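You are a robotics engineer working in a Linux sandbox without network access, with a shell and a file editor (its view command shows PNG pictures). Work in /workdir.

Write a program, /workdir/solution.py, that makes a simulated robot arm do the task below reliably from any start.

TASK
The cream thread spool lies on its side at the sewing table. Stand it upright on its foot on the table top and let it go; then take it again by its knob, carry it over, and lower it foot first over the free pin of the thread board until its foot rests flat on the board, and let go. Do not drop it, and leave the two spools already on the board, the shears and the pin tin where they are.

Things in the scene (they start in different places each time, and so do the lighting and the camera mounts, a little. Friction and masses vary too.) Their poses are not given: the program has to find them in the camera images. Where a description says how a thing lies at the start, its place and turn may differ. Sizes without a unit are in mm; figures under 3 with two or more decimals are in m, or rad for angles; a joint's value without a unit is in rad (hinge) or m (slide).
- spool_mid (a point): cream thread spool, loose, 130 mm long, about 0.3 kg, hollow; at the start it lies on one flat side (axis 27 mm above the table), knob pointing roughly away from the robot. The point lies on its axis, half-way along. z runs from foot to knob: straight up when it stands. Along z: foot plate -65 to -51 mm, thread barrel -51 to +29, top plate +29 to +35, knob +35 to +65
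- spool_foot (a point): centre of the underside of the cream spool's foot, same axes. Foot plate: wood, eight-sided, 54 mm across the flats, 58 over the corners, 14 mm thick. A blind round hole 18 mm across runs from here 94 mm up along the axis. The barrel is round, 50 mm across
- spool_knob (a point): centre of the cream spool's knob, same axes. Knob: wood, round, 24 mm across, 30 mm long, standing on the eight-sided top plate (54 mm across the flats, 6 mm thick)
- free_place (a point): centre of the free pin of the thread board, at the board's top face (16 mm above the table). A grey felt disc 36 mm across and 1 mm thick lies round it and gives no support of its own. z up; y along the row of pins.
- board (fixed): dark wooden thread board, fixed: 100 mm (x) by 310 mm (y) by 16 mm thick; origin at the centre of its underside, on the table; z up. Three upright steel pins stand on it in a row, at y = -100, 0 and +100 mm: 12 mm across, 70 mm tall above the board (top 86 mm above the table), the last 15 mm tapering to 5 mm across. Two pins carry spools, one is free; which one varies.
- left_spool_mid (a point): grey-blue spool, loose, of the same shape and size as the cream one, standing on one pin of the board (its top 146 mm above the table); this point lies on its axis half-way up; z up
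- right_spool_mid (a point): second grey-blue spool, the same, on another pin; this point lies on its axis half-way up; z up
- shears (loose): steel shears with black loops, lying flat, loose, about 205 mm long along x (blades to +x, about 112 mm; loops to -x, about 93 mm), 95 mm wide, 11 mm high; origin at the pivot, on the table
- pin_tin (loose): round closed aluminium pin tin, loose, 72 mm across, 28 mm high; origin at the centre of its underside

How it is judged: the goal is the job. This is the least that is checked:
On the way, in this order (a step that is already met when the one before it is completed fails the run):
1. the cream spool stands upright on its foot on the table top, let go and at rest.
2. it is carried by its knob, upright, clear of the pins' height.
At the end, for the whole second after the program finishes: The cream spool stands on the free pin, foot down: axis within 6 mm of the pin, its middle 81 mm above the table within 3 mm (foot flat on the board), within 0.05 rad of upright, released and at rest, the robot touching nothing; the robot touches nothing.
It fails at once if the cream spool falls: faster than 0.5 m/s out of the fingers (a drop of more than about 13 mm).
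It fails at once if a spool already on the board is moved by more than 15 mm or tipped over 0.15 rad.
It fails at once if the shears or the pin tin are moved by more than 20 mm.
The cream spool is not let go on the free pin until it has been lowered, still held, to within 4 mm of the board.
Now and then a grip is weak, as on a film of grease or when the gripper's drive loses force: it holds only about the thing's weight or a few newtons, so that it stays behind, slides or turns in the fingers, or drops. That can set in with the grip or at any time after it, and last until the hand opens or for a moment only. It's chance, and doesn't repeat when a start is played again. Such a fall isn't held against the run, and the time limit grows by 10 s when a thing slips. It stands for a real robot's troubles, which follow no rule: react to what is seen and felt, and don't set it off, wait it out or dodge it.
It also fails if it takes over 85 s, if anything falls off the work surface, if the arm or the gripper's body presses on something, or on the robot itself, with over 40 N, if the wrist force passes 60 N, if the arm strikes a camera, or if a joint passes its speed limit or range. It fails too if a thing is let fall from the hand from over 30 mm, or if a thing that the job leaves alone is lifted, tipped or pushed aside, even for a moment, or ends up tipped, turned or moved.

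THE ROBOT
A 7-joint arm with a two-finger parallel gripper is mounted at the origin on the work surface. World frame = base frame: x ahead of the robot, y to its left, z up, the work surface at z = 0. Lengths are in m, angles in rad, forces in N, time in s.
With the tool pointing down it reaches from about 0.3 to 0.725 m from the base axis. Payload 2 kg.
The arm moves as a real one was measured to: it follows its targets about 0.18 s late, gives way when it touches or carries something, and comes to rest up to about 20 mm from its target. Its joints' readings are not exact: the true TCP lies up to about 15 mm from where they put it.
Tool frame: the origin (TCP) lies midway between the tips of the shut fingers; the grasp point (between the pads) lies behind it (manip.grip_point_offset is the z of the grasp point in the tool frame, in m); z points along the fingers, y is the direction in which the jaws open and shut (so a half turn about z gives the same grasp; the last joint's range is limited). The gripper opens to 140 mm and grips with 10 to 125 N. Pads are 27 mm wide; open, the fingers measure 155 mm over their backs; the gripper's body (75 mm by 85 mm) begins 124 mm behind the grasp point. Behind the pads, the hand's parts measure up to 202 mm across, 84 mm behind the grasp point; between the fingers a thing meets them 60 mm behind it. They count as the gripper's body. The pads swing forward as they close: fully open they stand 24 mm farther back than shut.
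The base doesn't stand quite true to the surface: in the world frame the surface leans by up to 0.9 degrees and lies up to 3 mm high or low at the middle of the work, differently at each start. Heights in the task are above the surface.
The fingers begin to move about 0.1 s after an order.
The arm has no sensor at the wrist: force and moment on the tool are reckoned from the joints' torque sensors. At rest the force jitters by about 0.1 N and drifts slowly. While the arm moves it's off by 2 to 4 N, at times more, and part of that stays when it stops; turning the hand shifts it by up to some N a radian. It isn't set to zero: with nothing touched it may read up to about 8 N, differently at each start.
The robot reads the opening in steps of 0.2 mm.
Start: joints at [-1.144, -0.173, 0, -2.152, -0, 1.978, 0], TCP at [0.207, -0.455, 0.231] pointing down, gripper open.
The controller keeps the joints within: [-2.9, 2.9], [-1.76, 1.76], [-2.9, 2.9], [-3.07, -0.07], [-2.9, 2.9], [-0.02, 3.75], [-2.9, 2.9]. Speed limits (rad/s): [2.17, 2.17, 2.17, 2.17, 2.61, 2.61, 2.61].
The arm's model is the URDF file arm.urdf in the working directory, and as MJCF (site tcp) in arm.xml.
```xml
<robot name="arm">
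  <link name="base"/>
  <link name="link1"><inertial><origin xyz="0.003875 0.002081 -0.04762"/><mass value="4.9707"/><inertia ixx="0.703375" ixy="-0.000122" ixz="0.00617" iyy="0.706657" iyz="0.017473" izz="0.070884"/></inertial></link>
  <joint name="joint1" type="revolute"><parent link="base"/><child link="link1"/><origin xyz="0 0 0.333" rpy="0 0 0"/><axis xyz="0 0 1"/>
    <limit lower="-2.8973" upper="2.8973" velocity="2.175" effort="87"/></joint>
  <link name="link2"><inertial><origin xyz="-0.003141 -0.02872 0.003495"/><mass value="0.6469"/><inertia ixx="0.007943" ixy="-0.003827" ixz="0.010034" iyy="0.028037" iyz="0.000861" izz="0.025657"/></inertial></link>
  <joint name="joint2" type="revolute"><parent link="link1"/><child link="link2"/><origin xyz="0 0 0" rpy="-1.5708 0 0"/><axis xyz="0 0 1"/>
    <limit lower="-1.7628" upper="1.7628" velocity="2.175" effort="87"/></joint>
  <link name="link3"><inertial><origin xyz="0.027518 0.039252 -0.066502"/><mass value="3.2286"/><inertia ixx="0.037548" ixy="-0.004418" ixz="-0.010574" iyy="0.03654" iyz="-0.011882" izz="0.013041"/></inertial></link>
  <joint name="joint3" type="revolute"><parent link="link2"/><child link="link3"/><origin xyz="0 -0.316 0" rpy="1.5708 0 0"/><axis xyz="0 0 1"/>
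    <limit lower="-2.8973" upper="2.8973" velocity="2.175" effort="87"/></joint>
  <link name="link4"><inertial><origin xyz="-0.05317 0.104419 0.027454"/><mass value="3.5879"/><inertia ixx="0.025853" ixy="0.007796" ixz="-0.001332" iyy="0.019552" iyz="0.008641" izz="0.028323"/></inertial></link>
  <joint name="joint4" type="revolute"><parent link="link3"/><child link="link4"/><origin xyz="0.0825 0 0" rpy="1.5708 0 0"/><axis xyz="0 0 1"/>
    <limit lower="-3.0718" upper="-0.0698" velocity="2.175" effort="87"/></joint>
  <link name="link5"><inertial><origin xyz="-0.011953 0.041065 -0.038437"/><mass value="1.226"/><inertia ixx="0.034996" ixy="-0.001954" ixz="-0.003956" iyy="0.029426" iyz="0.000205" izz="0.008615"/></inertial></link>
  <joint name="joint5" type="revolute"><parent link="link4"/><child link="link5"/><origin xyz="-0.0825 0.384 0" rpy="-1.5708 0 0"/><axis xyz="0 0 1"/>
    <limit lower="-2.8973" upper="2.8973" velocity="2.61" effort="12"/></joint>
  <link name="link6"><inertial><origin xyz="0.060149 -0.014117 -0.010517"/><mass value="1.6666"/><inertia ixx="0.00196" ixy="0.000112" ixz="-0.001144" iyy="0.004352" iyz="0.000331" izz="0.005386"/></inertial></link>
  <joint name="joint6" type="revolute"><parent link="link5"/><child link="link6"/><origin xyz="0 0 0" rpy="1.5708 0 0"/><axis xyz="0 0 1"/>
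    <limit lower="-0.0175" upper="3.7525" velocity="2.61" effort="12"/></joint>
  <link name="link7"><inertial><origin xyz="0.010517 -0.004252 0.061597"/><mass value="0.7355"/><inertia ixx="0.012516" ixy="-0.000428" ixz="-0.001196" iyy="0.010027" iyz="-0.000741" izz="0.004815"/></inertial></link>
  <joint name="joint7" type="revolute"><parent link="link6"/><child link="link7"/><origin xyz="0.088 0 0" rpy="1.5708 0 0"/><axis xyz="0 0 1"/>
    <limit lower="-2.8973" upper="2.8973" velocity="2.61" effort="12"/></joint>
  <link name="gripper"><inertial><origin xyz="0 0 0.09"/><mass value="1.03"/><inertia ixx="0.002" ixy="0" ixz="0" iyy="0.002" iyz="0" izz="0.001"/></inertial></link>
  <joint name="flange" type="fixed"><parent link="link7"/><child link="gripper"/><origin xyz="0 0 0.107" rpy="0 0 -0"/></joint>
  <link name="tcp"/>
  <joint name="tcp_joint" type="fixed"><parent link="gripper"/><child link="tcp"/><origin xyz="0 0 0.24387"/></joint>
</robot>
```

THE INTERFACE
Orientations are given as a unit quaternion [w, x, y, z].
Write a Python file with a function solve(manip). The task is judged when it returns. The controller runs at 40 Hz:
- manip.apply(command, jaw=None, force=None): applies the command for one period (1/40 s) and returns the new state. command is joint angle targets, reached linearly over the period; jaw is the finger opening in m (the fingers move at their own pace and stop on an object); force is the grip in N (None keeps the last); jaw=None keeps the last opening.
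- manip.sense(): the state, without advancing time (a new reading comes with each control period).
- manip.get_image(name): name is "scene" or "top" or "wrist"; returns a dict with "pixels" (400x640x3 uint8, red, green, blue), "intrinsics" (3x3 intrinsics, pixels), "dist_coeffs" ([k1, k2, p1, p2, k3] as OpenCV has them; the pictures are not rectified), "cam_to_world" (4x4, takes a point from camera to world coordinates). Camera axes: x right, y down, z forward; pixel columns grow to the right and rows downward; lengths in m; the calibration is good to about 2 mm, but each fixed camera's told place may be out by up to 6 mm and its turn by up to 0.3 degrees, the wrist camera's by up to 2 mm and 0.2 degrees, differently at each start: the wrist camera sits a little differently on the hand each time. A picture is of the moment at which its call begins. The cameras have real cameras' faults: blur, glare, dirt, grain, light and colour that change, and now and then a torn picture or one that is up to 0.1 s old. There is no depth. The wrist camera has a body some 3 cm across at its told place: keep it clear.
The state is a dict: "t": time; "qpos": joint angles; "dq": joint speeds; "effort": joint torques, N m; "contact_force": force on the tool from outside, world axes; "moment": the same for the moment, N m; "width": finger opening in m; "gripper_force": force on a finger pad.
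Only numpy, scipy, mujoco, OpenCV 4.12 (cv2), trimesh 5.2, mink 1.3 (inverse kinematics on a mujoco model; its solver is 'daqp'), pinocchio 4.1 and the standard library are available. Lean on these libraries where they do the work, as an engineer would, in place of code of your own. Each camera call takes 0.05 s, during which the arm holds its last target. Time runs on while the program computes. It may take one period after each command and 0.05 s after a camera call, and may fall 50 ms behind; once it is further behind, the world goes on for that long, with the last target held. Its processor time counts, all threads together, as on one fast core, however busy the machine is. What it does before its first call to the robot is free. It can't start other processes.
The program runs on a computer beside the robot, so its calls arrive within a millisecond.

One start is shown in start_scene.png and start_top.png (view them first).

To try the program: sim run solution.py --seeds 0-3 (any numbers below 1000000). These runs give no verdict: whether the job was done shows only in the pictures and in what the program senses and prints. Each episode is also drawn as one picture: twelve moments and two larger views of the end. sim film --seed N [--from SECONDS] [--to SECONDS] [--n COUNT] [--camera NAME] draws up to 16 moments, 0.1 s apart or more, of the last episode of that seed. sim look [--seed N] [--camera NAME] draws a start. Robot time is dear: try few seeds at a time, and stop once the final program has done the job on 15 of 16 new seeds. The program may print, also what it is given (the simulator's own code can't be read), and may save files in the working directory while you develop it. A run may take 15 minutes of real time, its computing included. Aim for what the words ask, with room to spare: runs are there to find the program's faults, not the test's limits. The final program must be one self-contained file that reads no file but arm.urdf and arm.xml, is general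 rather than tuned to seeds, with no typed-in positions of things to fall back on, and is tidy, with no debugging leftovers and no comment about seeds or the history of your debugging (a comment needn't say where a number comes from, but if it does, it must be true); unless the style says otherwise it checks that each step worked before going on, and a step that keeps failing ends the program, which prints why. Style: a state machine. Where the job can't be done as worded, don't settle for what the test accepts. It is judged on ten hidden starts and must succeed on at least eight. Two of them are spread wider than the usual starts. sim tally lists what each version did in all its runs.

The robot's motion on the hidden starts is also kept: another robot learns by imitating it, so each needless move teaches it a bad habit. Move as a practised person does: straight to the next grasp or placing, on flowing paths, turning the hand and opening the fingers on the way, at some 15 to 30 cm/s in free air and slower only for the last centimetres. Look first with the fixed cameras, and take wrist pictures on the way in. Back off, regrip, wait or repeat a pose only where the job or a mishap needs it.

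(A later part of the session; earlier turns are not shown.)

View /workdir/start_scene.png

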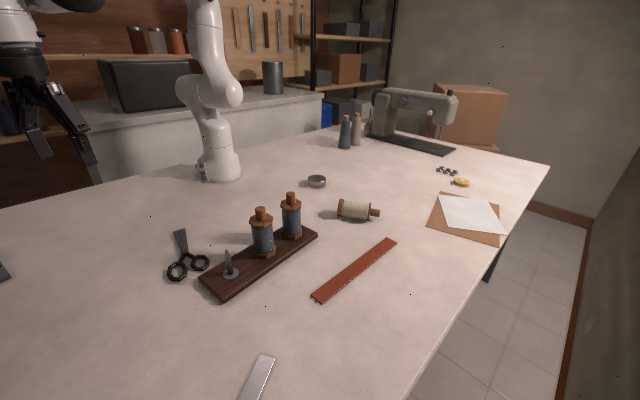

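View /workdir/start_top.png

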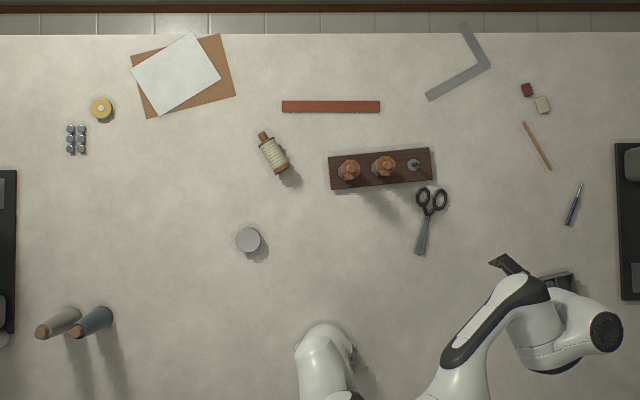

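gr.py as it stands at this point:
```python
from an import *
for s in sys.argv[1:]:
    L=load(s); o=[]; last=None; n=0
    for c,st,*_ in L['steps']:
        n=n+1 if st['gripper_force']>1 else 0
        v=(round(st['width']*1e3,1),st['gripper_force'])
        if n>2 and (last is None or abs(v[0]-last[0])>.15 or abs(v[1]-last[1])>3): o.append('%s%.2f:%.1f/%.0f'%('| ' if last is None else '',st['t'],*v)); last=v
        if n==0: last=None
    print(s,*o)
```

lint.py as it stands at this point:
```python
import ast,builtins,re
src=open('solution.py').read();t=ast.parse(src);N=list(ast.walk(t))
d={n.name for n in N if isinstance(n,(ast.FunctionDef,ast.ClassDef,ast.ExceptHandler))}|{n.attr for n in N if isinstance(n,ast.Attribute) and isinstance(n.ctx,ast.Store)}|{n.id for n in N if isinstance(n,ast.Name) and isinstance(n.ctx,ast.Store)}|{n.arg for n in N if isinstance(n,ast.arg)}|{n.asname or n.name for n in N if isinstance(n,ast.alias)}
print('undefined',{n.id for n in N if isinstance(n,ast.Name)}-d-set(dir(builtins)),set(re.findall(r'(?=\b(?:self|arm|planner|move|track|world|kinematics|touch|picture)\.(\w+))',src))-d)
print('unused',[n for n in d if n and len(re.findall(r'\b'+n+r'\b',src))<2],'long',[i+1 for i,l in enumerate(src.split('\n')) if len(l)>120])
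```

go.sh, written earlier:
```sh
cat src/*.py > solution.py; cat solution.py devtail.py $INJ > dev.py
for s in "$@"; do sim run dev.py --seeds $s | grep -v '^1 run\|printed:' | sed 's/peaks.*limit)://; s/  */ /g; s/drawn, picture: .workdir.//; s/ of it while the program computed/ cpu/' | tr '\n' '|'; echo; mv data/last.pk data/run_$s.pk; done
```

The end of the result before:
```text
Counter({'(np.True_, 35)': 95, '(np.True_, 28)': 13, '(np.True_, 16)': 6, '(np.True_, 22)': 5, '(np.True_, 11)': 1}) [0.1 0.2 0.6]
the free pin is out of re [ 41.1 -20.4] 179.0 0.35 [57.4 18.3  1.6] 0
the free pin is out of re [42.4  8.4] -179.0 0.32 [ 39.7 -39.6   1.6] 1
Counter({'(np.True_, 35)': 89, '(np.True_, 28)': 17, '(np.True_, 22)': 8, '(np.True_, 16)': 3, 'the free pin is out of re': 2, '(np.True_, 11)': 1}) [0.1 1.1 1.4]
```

```bash
cd /workdir && echo 'PIN_SEARCH[0]=(-0.013,0.012,0)' > inj2.py; INJ=inj2.py bash go.sh 107; bash go.sh 2009; python gr.py 2009 2>&1 | tail -12 | cut -c1-250
```

View /workdir/pics/film_74_2013.png

```text
seed 107: ran (17.24 s, 0.14 s cpu)| {'wrist_N': 7.65, 'joint_speed': 0.65}| 0.0 s survey| 0.0 s take_barrel| 3.6 s put_down| 6.1 s put down with its middle at 67 mm| 6.5 s take_knob| 8.5 s thread_on_pin| 11.8 s thread_on_pin did not work: the spool stopped 70 mm above the board| 11.8 s recover| 12.0 s thread_on_pin| 14.8 s the foot met the board +0.5 mm from the height seen| 14.8 s release| Done: the cream spool stands on the free pin.|seed 107 pics/film_77_107.png|
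seed 2009: ran (14.72 s, 0.09 s cpu)| {'wrist_N': 6.3, 'joint_speed': 0.68}| 0.0 s survey| 0.0 s take_barrel| 2.9 s put_down| 6.1 s put down with its middle at 65 mm| 6.4 s take_knob| 8.6 s thread_on_pin| 12.3 s the foot met the board -0.9 mm from the height seen| 12.3 s release| Done: the cream spool stands on the free pin.|seed 2009 pics/film_78_2009.png|
2009 | 2.87:47.0/61 | 8.52:20.7/59
```

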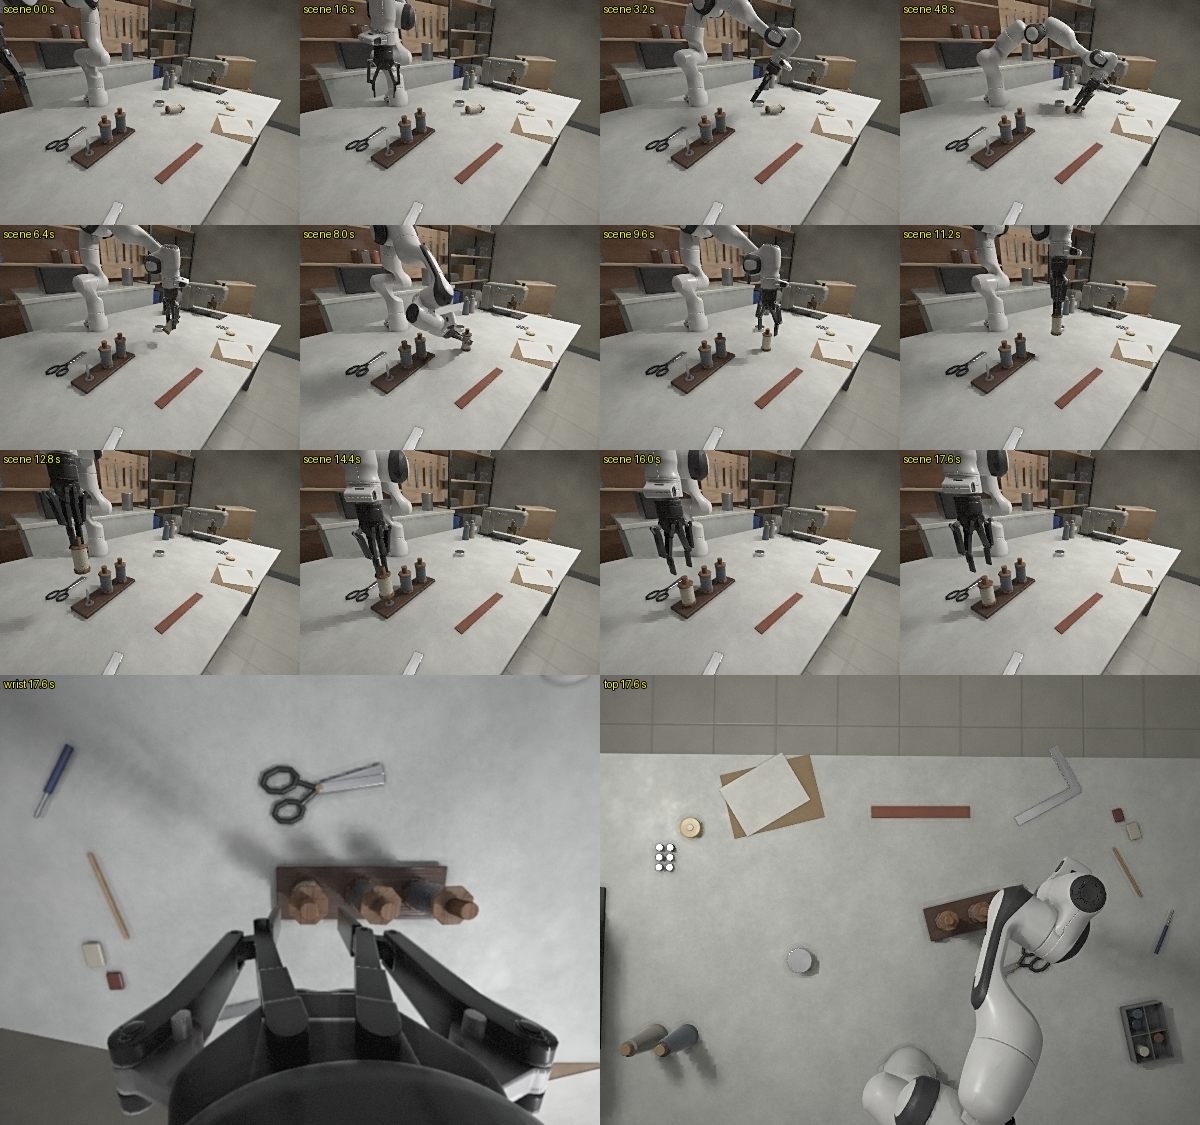

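```bash
cd /workdir && bash go.sh; md5sum solution.py; sim run solution.py --seeds 3000-3007 > f1.txt; cat f1.txt | grep -v ' survey$\| release$' | sed 's/  */ /g' | tr '\n' '|' | sed 's/|seed/\nseed/g' | cut -c1-1100
```

```text
5380ecc10323702a5552a1b027470c53  solution.py
seed 3000: ran (16.38 s, 0.11 s of it while the program computed)| peaks (forces smoothed over 0.04 s; joint_speed as a share of its limit): {'wrist_N': 5.51, 'joint_speed': 0.68}| printed:| 0.0 s take_barrel| 4.3 s put_down| 7.7 s put down with its middle at 62 mm| 8.0 s take_knob| 10.1 s thread_on_pin| 14.0 s the foot met the board -1.1 mm from the height seen| Done: the cream spool stands on the free pin.
seed 3001: ran (16.24 s, 0.19 s of it while the program computed)| peaks (forces smoothed over 0.04 s; joint_speed as a share of its limit): {'wrist_N': 5.43, 'joint_speed': 0.66}| printed:| 0.0 s take_barrel| 4.4 s put_down| 7.4 s put down with its middle at 70 mm| 7.7 s take_knob| 9.8 s thread_on_pin| 13.8 s the foot met the board +0.7 mm from the height seen| Done: the cream spool stands on the free pin.
seed 3002: ran (17.35 s, 0.15 s of it while the program computed)| peaks (forces smoothed over 0.04 s; joint_speed as a share of its limit): {'wrist_N': 4.82, 'joint_speed': 0.68}| printed:| 0.0 s take_barrel| 4.1 s put_down| 8.0 s put down with its middle at 63 mm| 8.3 s take_knob| 10.5 s thread_on_pin| 14.9 s the foot met the board -0.3 mm from the height seen| Done: the cream spool stands on the free pin.
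seed 3003: ran (14.06 s, 0.11 s of it while the program computed)| peaks (forces smoothed over 0.04 s; joint_speed as a share of its limit): {'wrist_N': 5.76, 'joint_speed': 0.68}| printed:| 0.0 s take_barrel| 2.9 s put_down| 5.7 s put down with its middle at 69 mm| 6.1 s take_knob| 8.2 s thread_on_pin| 11.6 s the foot met the board +1.9 mm from the height seen| Done: the cream spool stands on the free pin.
seed 3004: ran (15.76 s, 0.11 s of it while the program computed)| peaks (forces smoothed over 0.04 s; joint_speed as a share of its limit): {'wrist_N': 5.63, 'joint_speed': 0.66}| printed:| 0.0 s take_barrel| 2.9 s put_down| 6.3 s put down with its middle at 67 mm| 6.6 s take_knob| 8.7 s thread_on_pin| 13.3 s the foot met the board +0.1 mm from the height seen| Done: the cream spool stands on the free pin.
seed 3005: ran (18.08 s, 0.13 s of it while the program computed)| peaks (forces smoothed over 0.04 s; joint_speed as a share of its limit): {'wrist_N': 4.49, 'joint_speed': 0.65}| printed:| 0.0 s take_barrel| 4.5 s put_down| 7.3 s put down with its middle at 71 mm| 7.7 s take_knob| 9.7 s thread_on_pin| 15.7 s the foot met the board -1.4 mm from the height seen| Done: the cream spool stands on the free pin.
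seed 3006: ran (17.3 s, 0.2 s of it while the program computed)| peaks (forces smoothed over 0.04 s; joint_speed as a share of its limit): {'wrist_N': 5.67, 'joint_speed': 0.68}| printed:| 0.0 s take_barrel| 3.9 s put_down| 7.7 s put down with its middle at 64 mm| 8.0 s take_knob| 10.2 s thread_on_pin| 14.9 s the foot met the board +1.0 mm from the height seen| Done: the cream spool stands on the free pin.
seed 3007: ran (16.74 s, 0.17 s of it while the program computed)| peaks (forces smoothed over 0.04 s; joint_speed as a share of its limit): {'wrist_N': 4.6, 'joint_speed': 0.65}| printed:| 0.0 s take_barrel| 4.2 s put_down| 7.1 s put down with its middle at 65 mm| 7.5 s take_knob| 9.5 s thread_on_pin| 14.3 s the foot met the board +1.6 mm from the height seen| Done: the cream spool stands on the free pin.
seed 3000 drawn, picture: /workdir/pics/film_86_3000.png
seed 3001 drawn, picture: /workdir/pics/film_86_3001.png
seed 3002 drawn, picture: /workdir/pics/film_86_3002.png
seed 3003 drawn, picture: /workdir/pics/film_86_3003.png
seed 3004 drawn, picture: /workdir/pics/film_86_3004.png
seed 3005 drawn, picture: /workdir/pics/film_86_3005.png
seed 3006 drawn, picture: /workdir/pics/film_86_3006.png
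seed 3007 drawn, picture: /workdir/pics/film_86_3007.png|8 run|
```

```bash
cd /workdir && sim run solution.py --seeds 3008-3015 > f2.txt; cat f2.txt | grep -v ' survey$\| release$\|drawn' | sed 's/peaks.*limit)://; s/  */ /g' | tr '\n' '|' | sed 's/|seed/\nseed/g' | cut -c1-1300
python - <<'E'
import cv2,glob,numpy as np
for name,ss in (('m.png',range(3000,3008)),('m2.png',range(3008,3016))):
    o=[]
    for s in ss:
        im=cv2.imread(sorted(glob.glob(f'pics/film_*_{s}.png'))[-1])
        t=np.hstack([im[0:225,0:300],im[450:675,900:1200],cv2.resize(im[675:1050,0:600],(360,225))]); cv2.putText(t,str(s),(230,18),0,.6,(0,0,255),2); o.append(t)
    cv2.imwrite(name,np.vstack([np.hstack(o[i:i+2]) for i in range(0,8,2)]))
E
```

View /workdir/m.png

View /workdir/m2.png

```text
seed 3008: ran (17.09 s, 0.14 s of it while the program computed)| {'wrist_N': 6.65, 'joint_speed': 0.66}| printed:| 0.0 s take_barrel| 3.6 s put_down| 7.2 s put down with its middle at 67 mm| 7.6 s take_knob| 9.8 s thread_on_pin| 14.7 s the foot met the board -1.1 mm from the height seen| Done: the cream spool stands on the free pin.
seed 3009: ran (16.31 s, 0.13 s of it while the program computed)| {'wrist_N': 5.13, 'joint_speed': 0.67}| printed:| 0.0 s take_barrel| 3.3 s put_down| 6.7 s put down with its middle at 66 mm| 7.1 s take_knob| 9.2 s thread_on_pin| 13.9 s the foot met the board +0.3 mm from the height seen| Done: the cream spool stands on the free pin.
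seed 3010: ran (17.82 s, 0.12 s of it while the program computed)| {'wrist_N': 5.56, 'joint_speed': 0.65}| printed:| 0.0 s take_barrel| 4.7 s put_down| 8.0 s put down with its middle at 63 mm| 8.3 s take_knob| 10.4 s thread_on_pin| 15.4 s the foot met the board +0.9 mm from the height seen| Done: the cream spool stands on the free pin.
seed 3011: ran (18.07 s, 0.32 s of it while the program computed)| {'wrist_N': 9.15, 'joint_speed': 0.68}| printed:| 0.0 s take_barrel| 3.6 s put_down| 6.7 s put down with its middle at 66 mm| 7.0 s take_knob| 9.2 s thread_on_pin| 9.3 s the grip faltered| 9.4 s thread_on_pin did not work: the grip went weak| 9.4 s recover| 9.6 s find_again| 10.7 s take_knob| 11.8 s thread_on_pin| 15.6 s the foot met the board -1.9 mm from the height seen| Done: the cream spool stands on the free pin.
seed 3012: ran (16.59 s, 0.14 s of it while the program computed)| {'wrist_N': 5.04, 'joint_speed': 0.66}| printed:| 0.0 s take_barrel| 4.5 s put_down| 7.8 s put down with its middle at 66 mm| 8.2 s take_knob| 10.4 s thread_on_pin| 14.2 s the foot met the board +1.3 mm from the height seen| Done: the cream spool stands on the free pin.
seed 3013: ran (16.33 s, 0.13 s of it while the program computed)| {'wrist_N': 4.88, 'joint_speed': 0.66}| printed:| 0.0 s take_barrel| 4.1 s put_down| 7.2 s put down with its middle at 65 mm| 7.6 s take_knob| 9.7 s thread_on_pin| 13.9 s the foot met the board +0.2 mm from the height seen| Done: the cream spool stands on the free pin.
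seed 3014: ran (16.92 s, 0.14 s of it while the program computed)| {'wrist_N': 4.74, 'joint_speed': 0.66}| printed:| 0.0 s take_barrel| 4.6 s put_down| 7.7 s put down with its middle at 64 mm| 8.0 s take_knob| 10.1 s thread_on_pin| 14.5 s the foot met the board +1.1 mm from the height seen| Done: the cream spool stands on the free pin.
seed 3015: ran (16.36 s, 0.16 s of it while the program computed)| {'wrist_N': 6.13, 'joint_speed': 0.66}| printed:| 0.0 s take_barrel| 4.3 s put_down| 7.4 s put down with its middle at 68 mm| 7.7 s take_knob| 9.8 s thread_on_pin| 13.9 s the foot met the board +0.4 mm from the height seen| Done: the cream spool stands on the free pin.|8 run|
```

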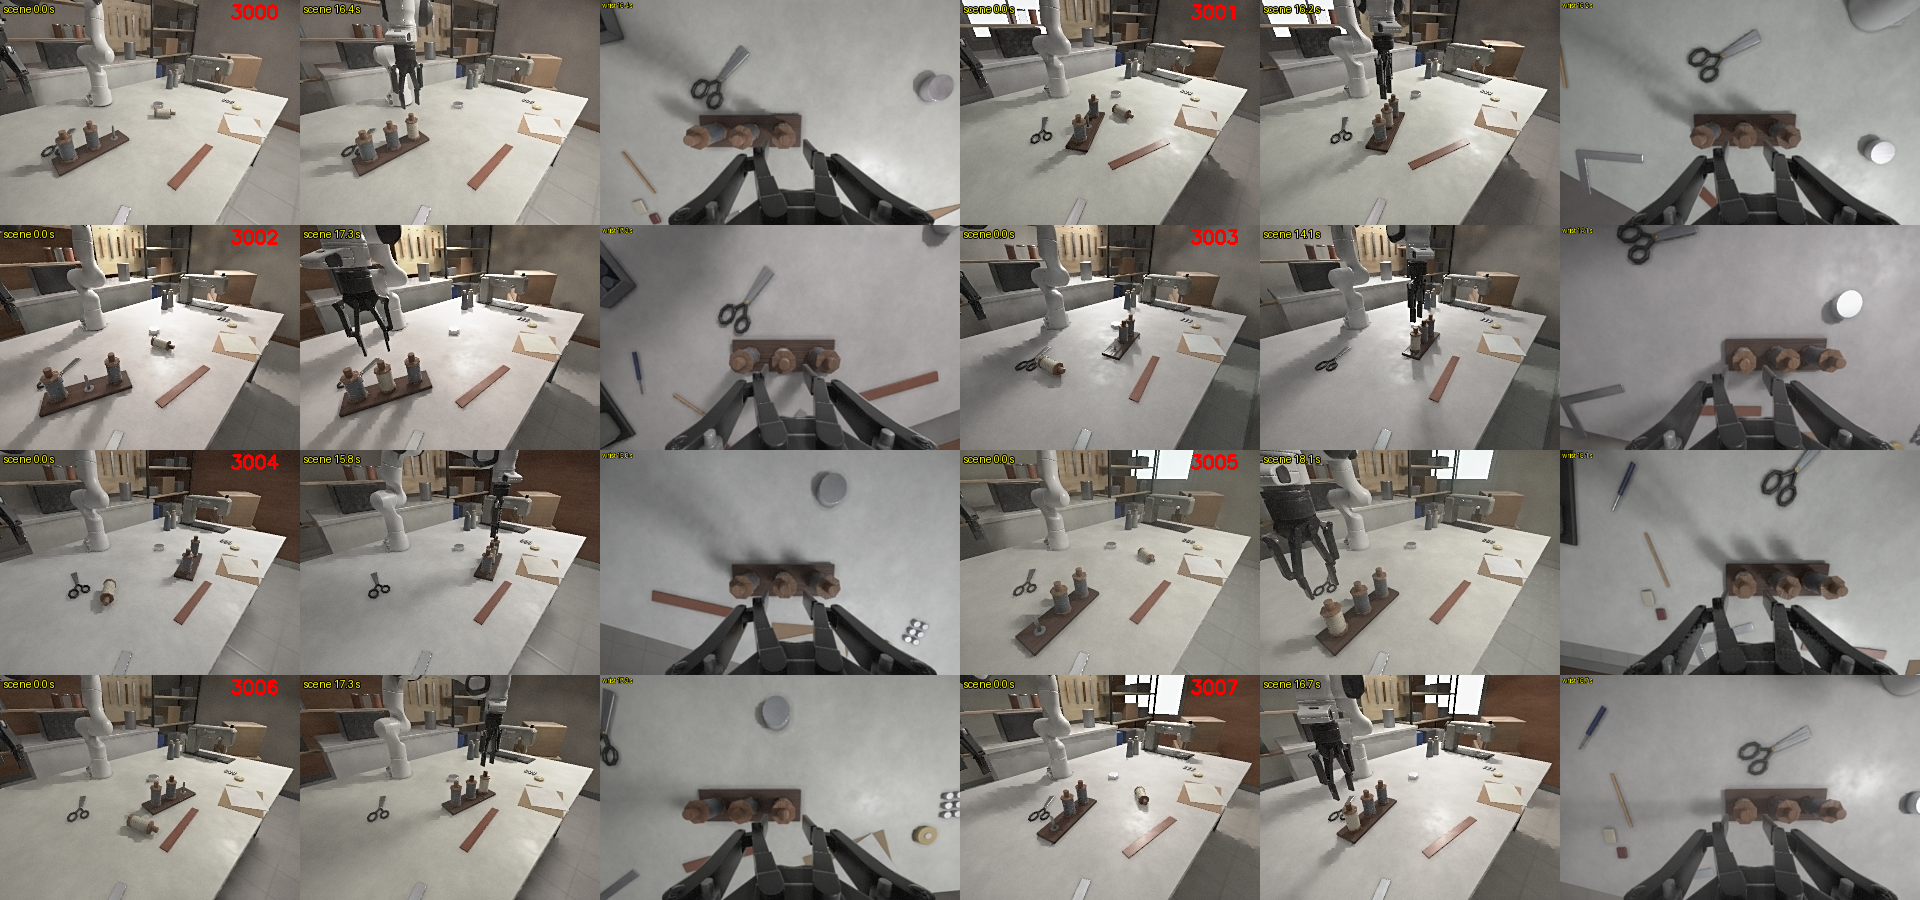

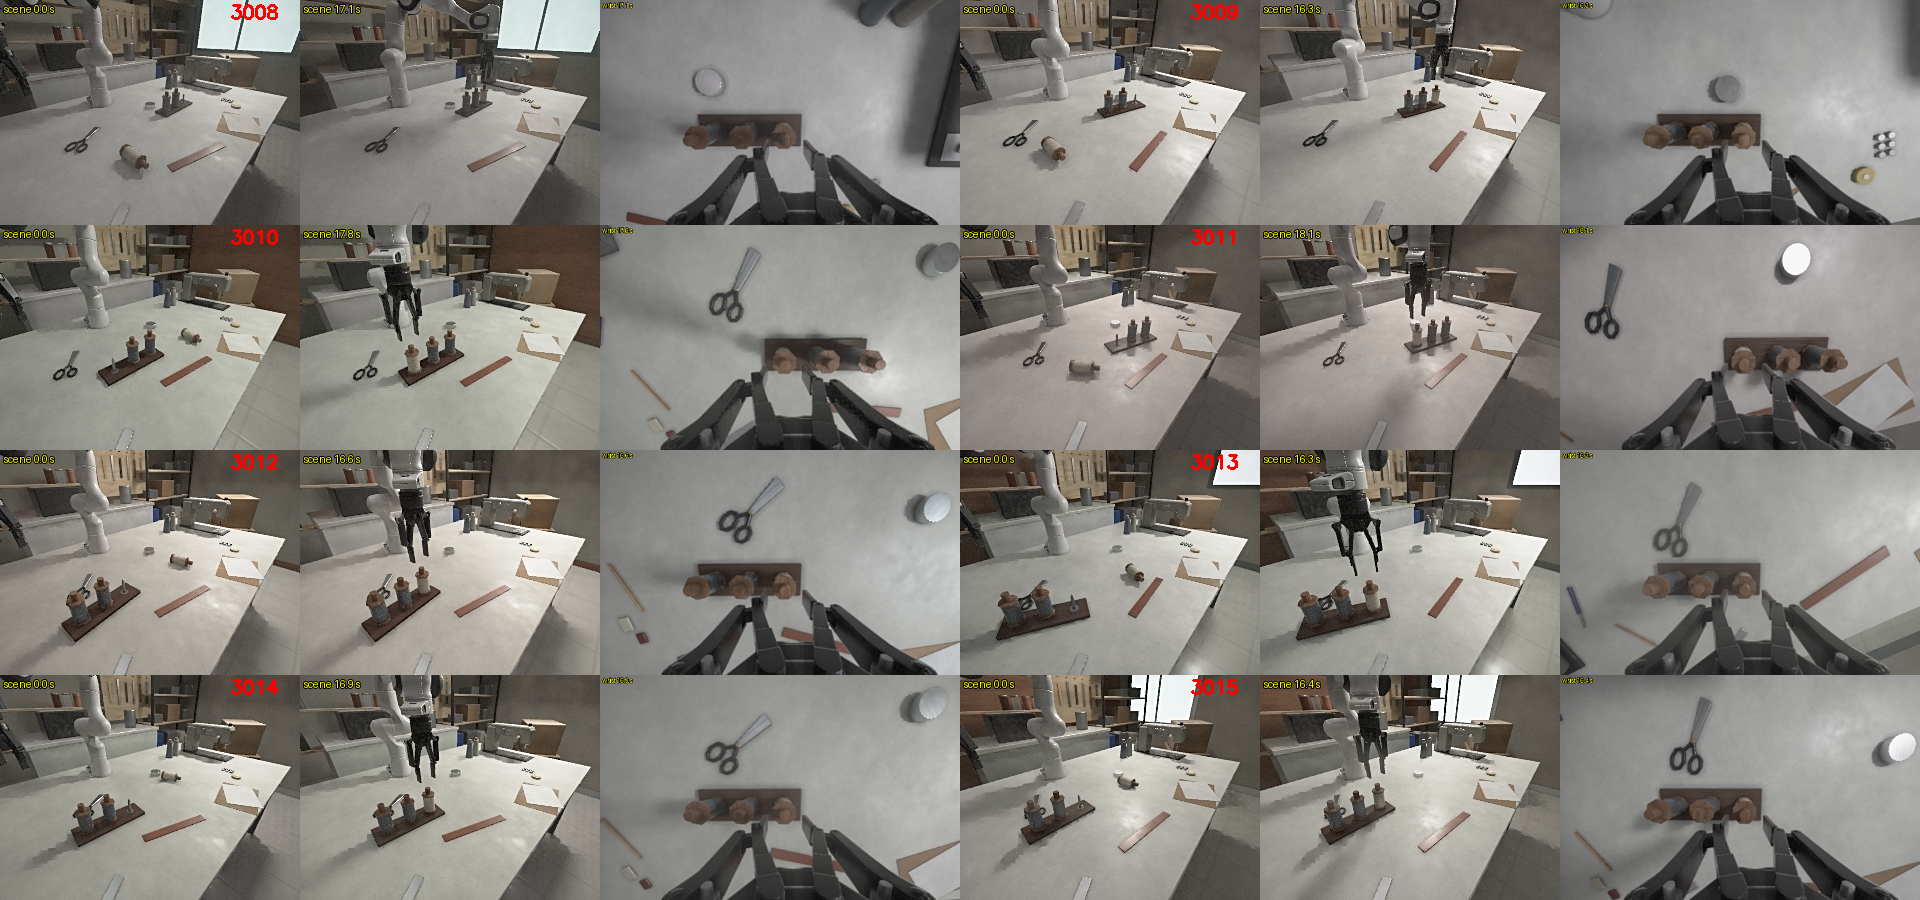

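```bash
cd /workdir && md5sum solution.py; python lint.py; grep -n -i "seed\|debug\|pickle\|open(\|imwrite\|todo" solution.py; sim tally | tail -8 | cut -c1-250; p=$(sim film --seed 3011 --from 9.0 --to 10.2 --n 12 --camera scene | tee /dev/stderr | grep -o '/workdir[^ ]*png' | head -1); cp "$p" m.png
```

View /workdir/m.png

```text
5380ecc10323702a5552a1b027470c53  solution.py
undefined set() {'xml'}
unused [] long []
980:                seed = self.kinematics.POSTURE.copy()
981:                seed[0] = heading(goal[:3, 3])
982:                seed[6] = np.clip((seed[0] - heading(goal[:3, 0]) + np.pi) % (2 * np.pi) - np.pi, -2.7, 2.7)
983:                end = self.kinematics.reach(goal, seed)
version 14, dev.py: 4 runs, on seeds 38,47,104-105; peak wrist force 6 N, highest fall 0 mm, largest shift of a thing to be left alone 0 mm
version 15, dev.py: 1 runs, on seeds 106; peak wrist force 8 N, highest fall 0 mm, largest shift of a thing to be left alone 0 mm
version 16, solution.py: 16 runs, on seeds 2000-2015; peak wrist force 23 N, highest fall 0 mm, largest shift of a thing to be left alone 0 mm
version 17, dev.py: 1 runs, on seeds 107; peak wrist force 9 N, highest fall 0 mm, largest shift of a thing to be left alone 0 mm
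version 18, dev.py: 3 runs, on seeds 2010-2011,2013; peak wrist force 23 N, highest fall 0 mm, largest shift of a thing to be left alone 0 mm
version 19, dev.py: 4 runs, on seeds 2009-2011,2013; peak wrist force 6 N, highest fall 0 mm, largest shift of a thing to be left alone 0 mm
version 20, dev.py: 1 runs, on seeds 107; peak wrist force 8 N, highest fall 0 mm, largest shift of a thing to be left alone 0 mm
version 21, solution.py as it stands: 16 runs, on seeds 3000-3015; peak wrist force 9 N, highest fall 0 mm, largest shift of a thing to be left alone 0 mm
picture: /workdir/pics/part_2_3011.png
```

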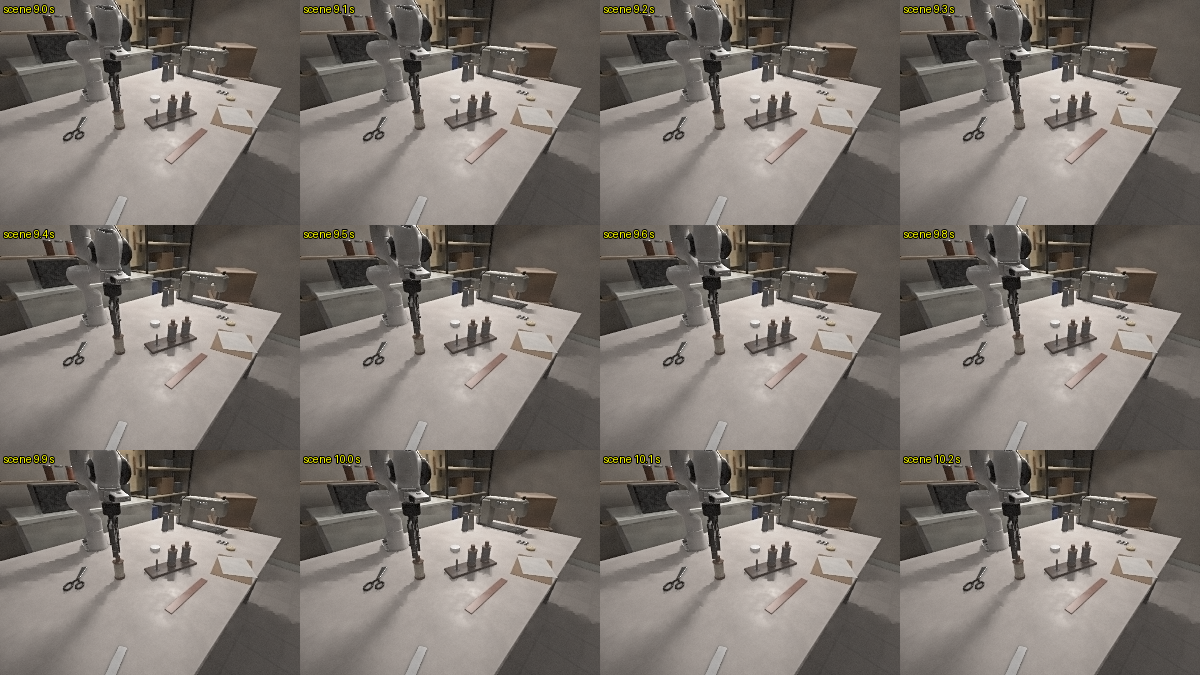

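```bash
cd /workdir && sim tally | head -14 | cut -c1-230
```

```text
versions 1-9: 35 runs
version 10, dev.py: 1 runs, on seeds 36; peak wrist force 5 N, highest fall 0 mm, largest shift of a thing to be left alone 0 mm
version 11, dev.py: 4 runs, on seeds 6-7,10,63; peak wrist force 12 N, highest fall 112 mm, largest shift of a thing to be left alone 3 mm
version 12, dev.py: 4 runs, on seeds 10-13; peak wrist force 11 N, highest fall 93 mm, largest shift of a thing to be left alone 3 mm
version 13, dev.py: 4 runs, on seeds 100-103; peak wrist force 7 N, highest fall 0 mm, largest shift of a thing to be left alone 0 mm
version 14, dev.py: 4 runs, on seeds 38,47,104-105; peak wrist force 6 N, highest fall 0 mm, largest shift of a thing to be left alone 0 mm
version 15, dev.py: 1 runs, on seeds 106; peak wrist force 8 N, highest fall 0 mm, largest shift of a thing to be left alone 0 mm
version 16, solution.py: 16 runs, on seeds 2000-2015; peak wrist force 23 N, highest fall 0 mm, largest shift of a thing to be left alone 0 mm
version 17, dev.py: 1 runs, on seeds 107; peak wrist force 9 N, highest fall 0 mm, largest shift of a thing to be left alone 0 mm
version 18, dev.py: 3 runs, on seeds 2010-2011,2013; peak wrist force 23 N, highest fall 0 mm, largest shift of a thing to be left alone 0 mm
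version 19, dev.py: 4 runs, on seeds 2009-2011,2013; peak wrist force 6 N, highest fall 0 mm, largest shift of a thing to be left alone 0 mm
version 20, dev.py: 1 runs, on seeds 107; peak wrist force 8 N, highest fall 0 mm, largest shift of a thing to be left alone 0 mm
version 21, solution.py as it stands: 16 runs, on seeds 3000-3015; peak wrist force 9 N, highest fall 0 mm, largest shift of a thing to be left alone 0 mm
```

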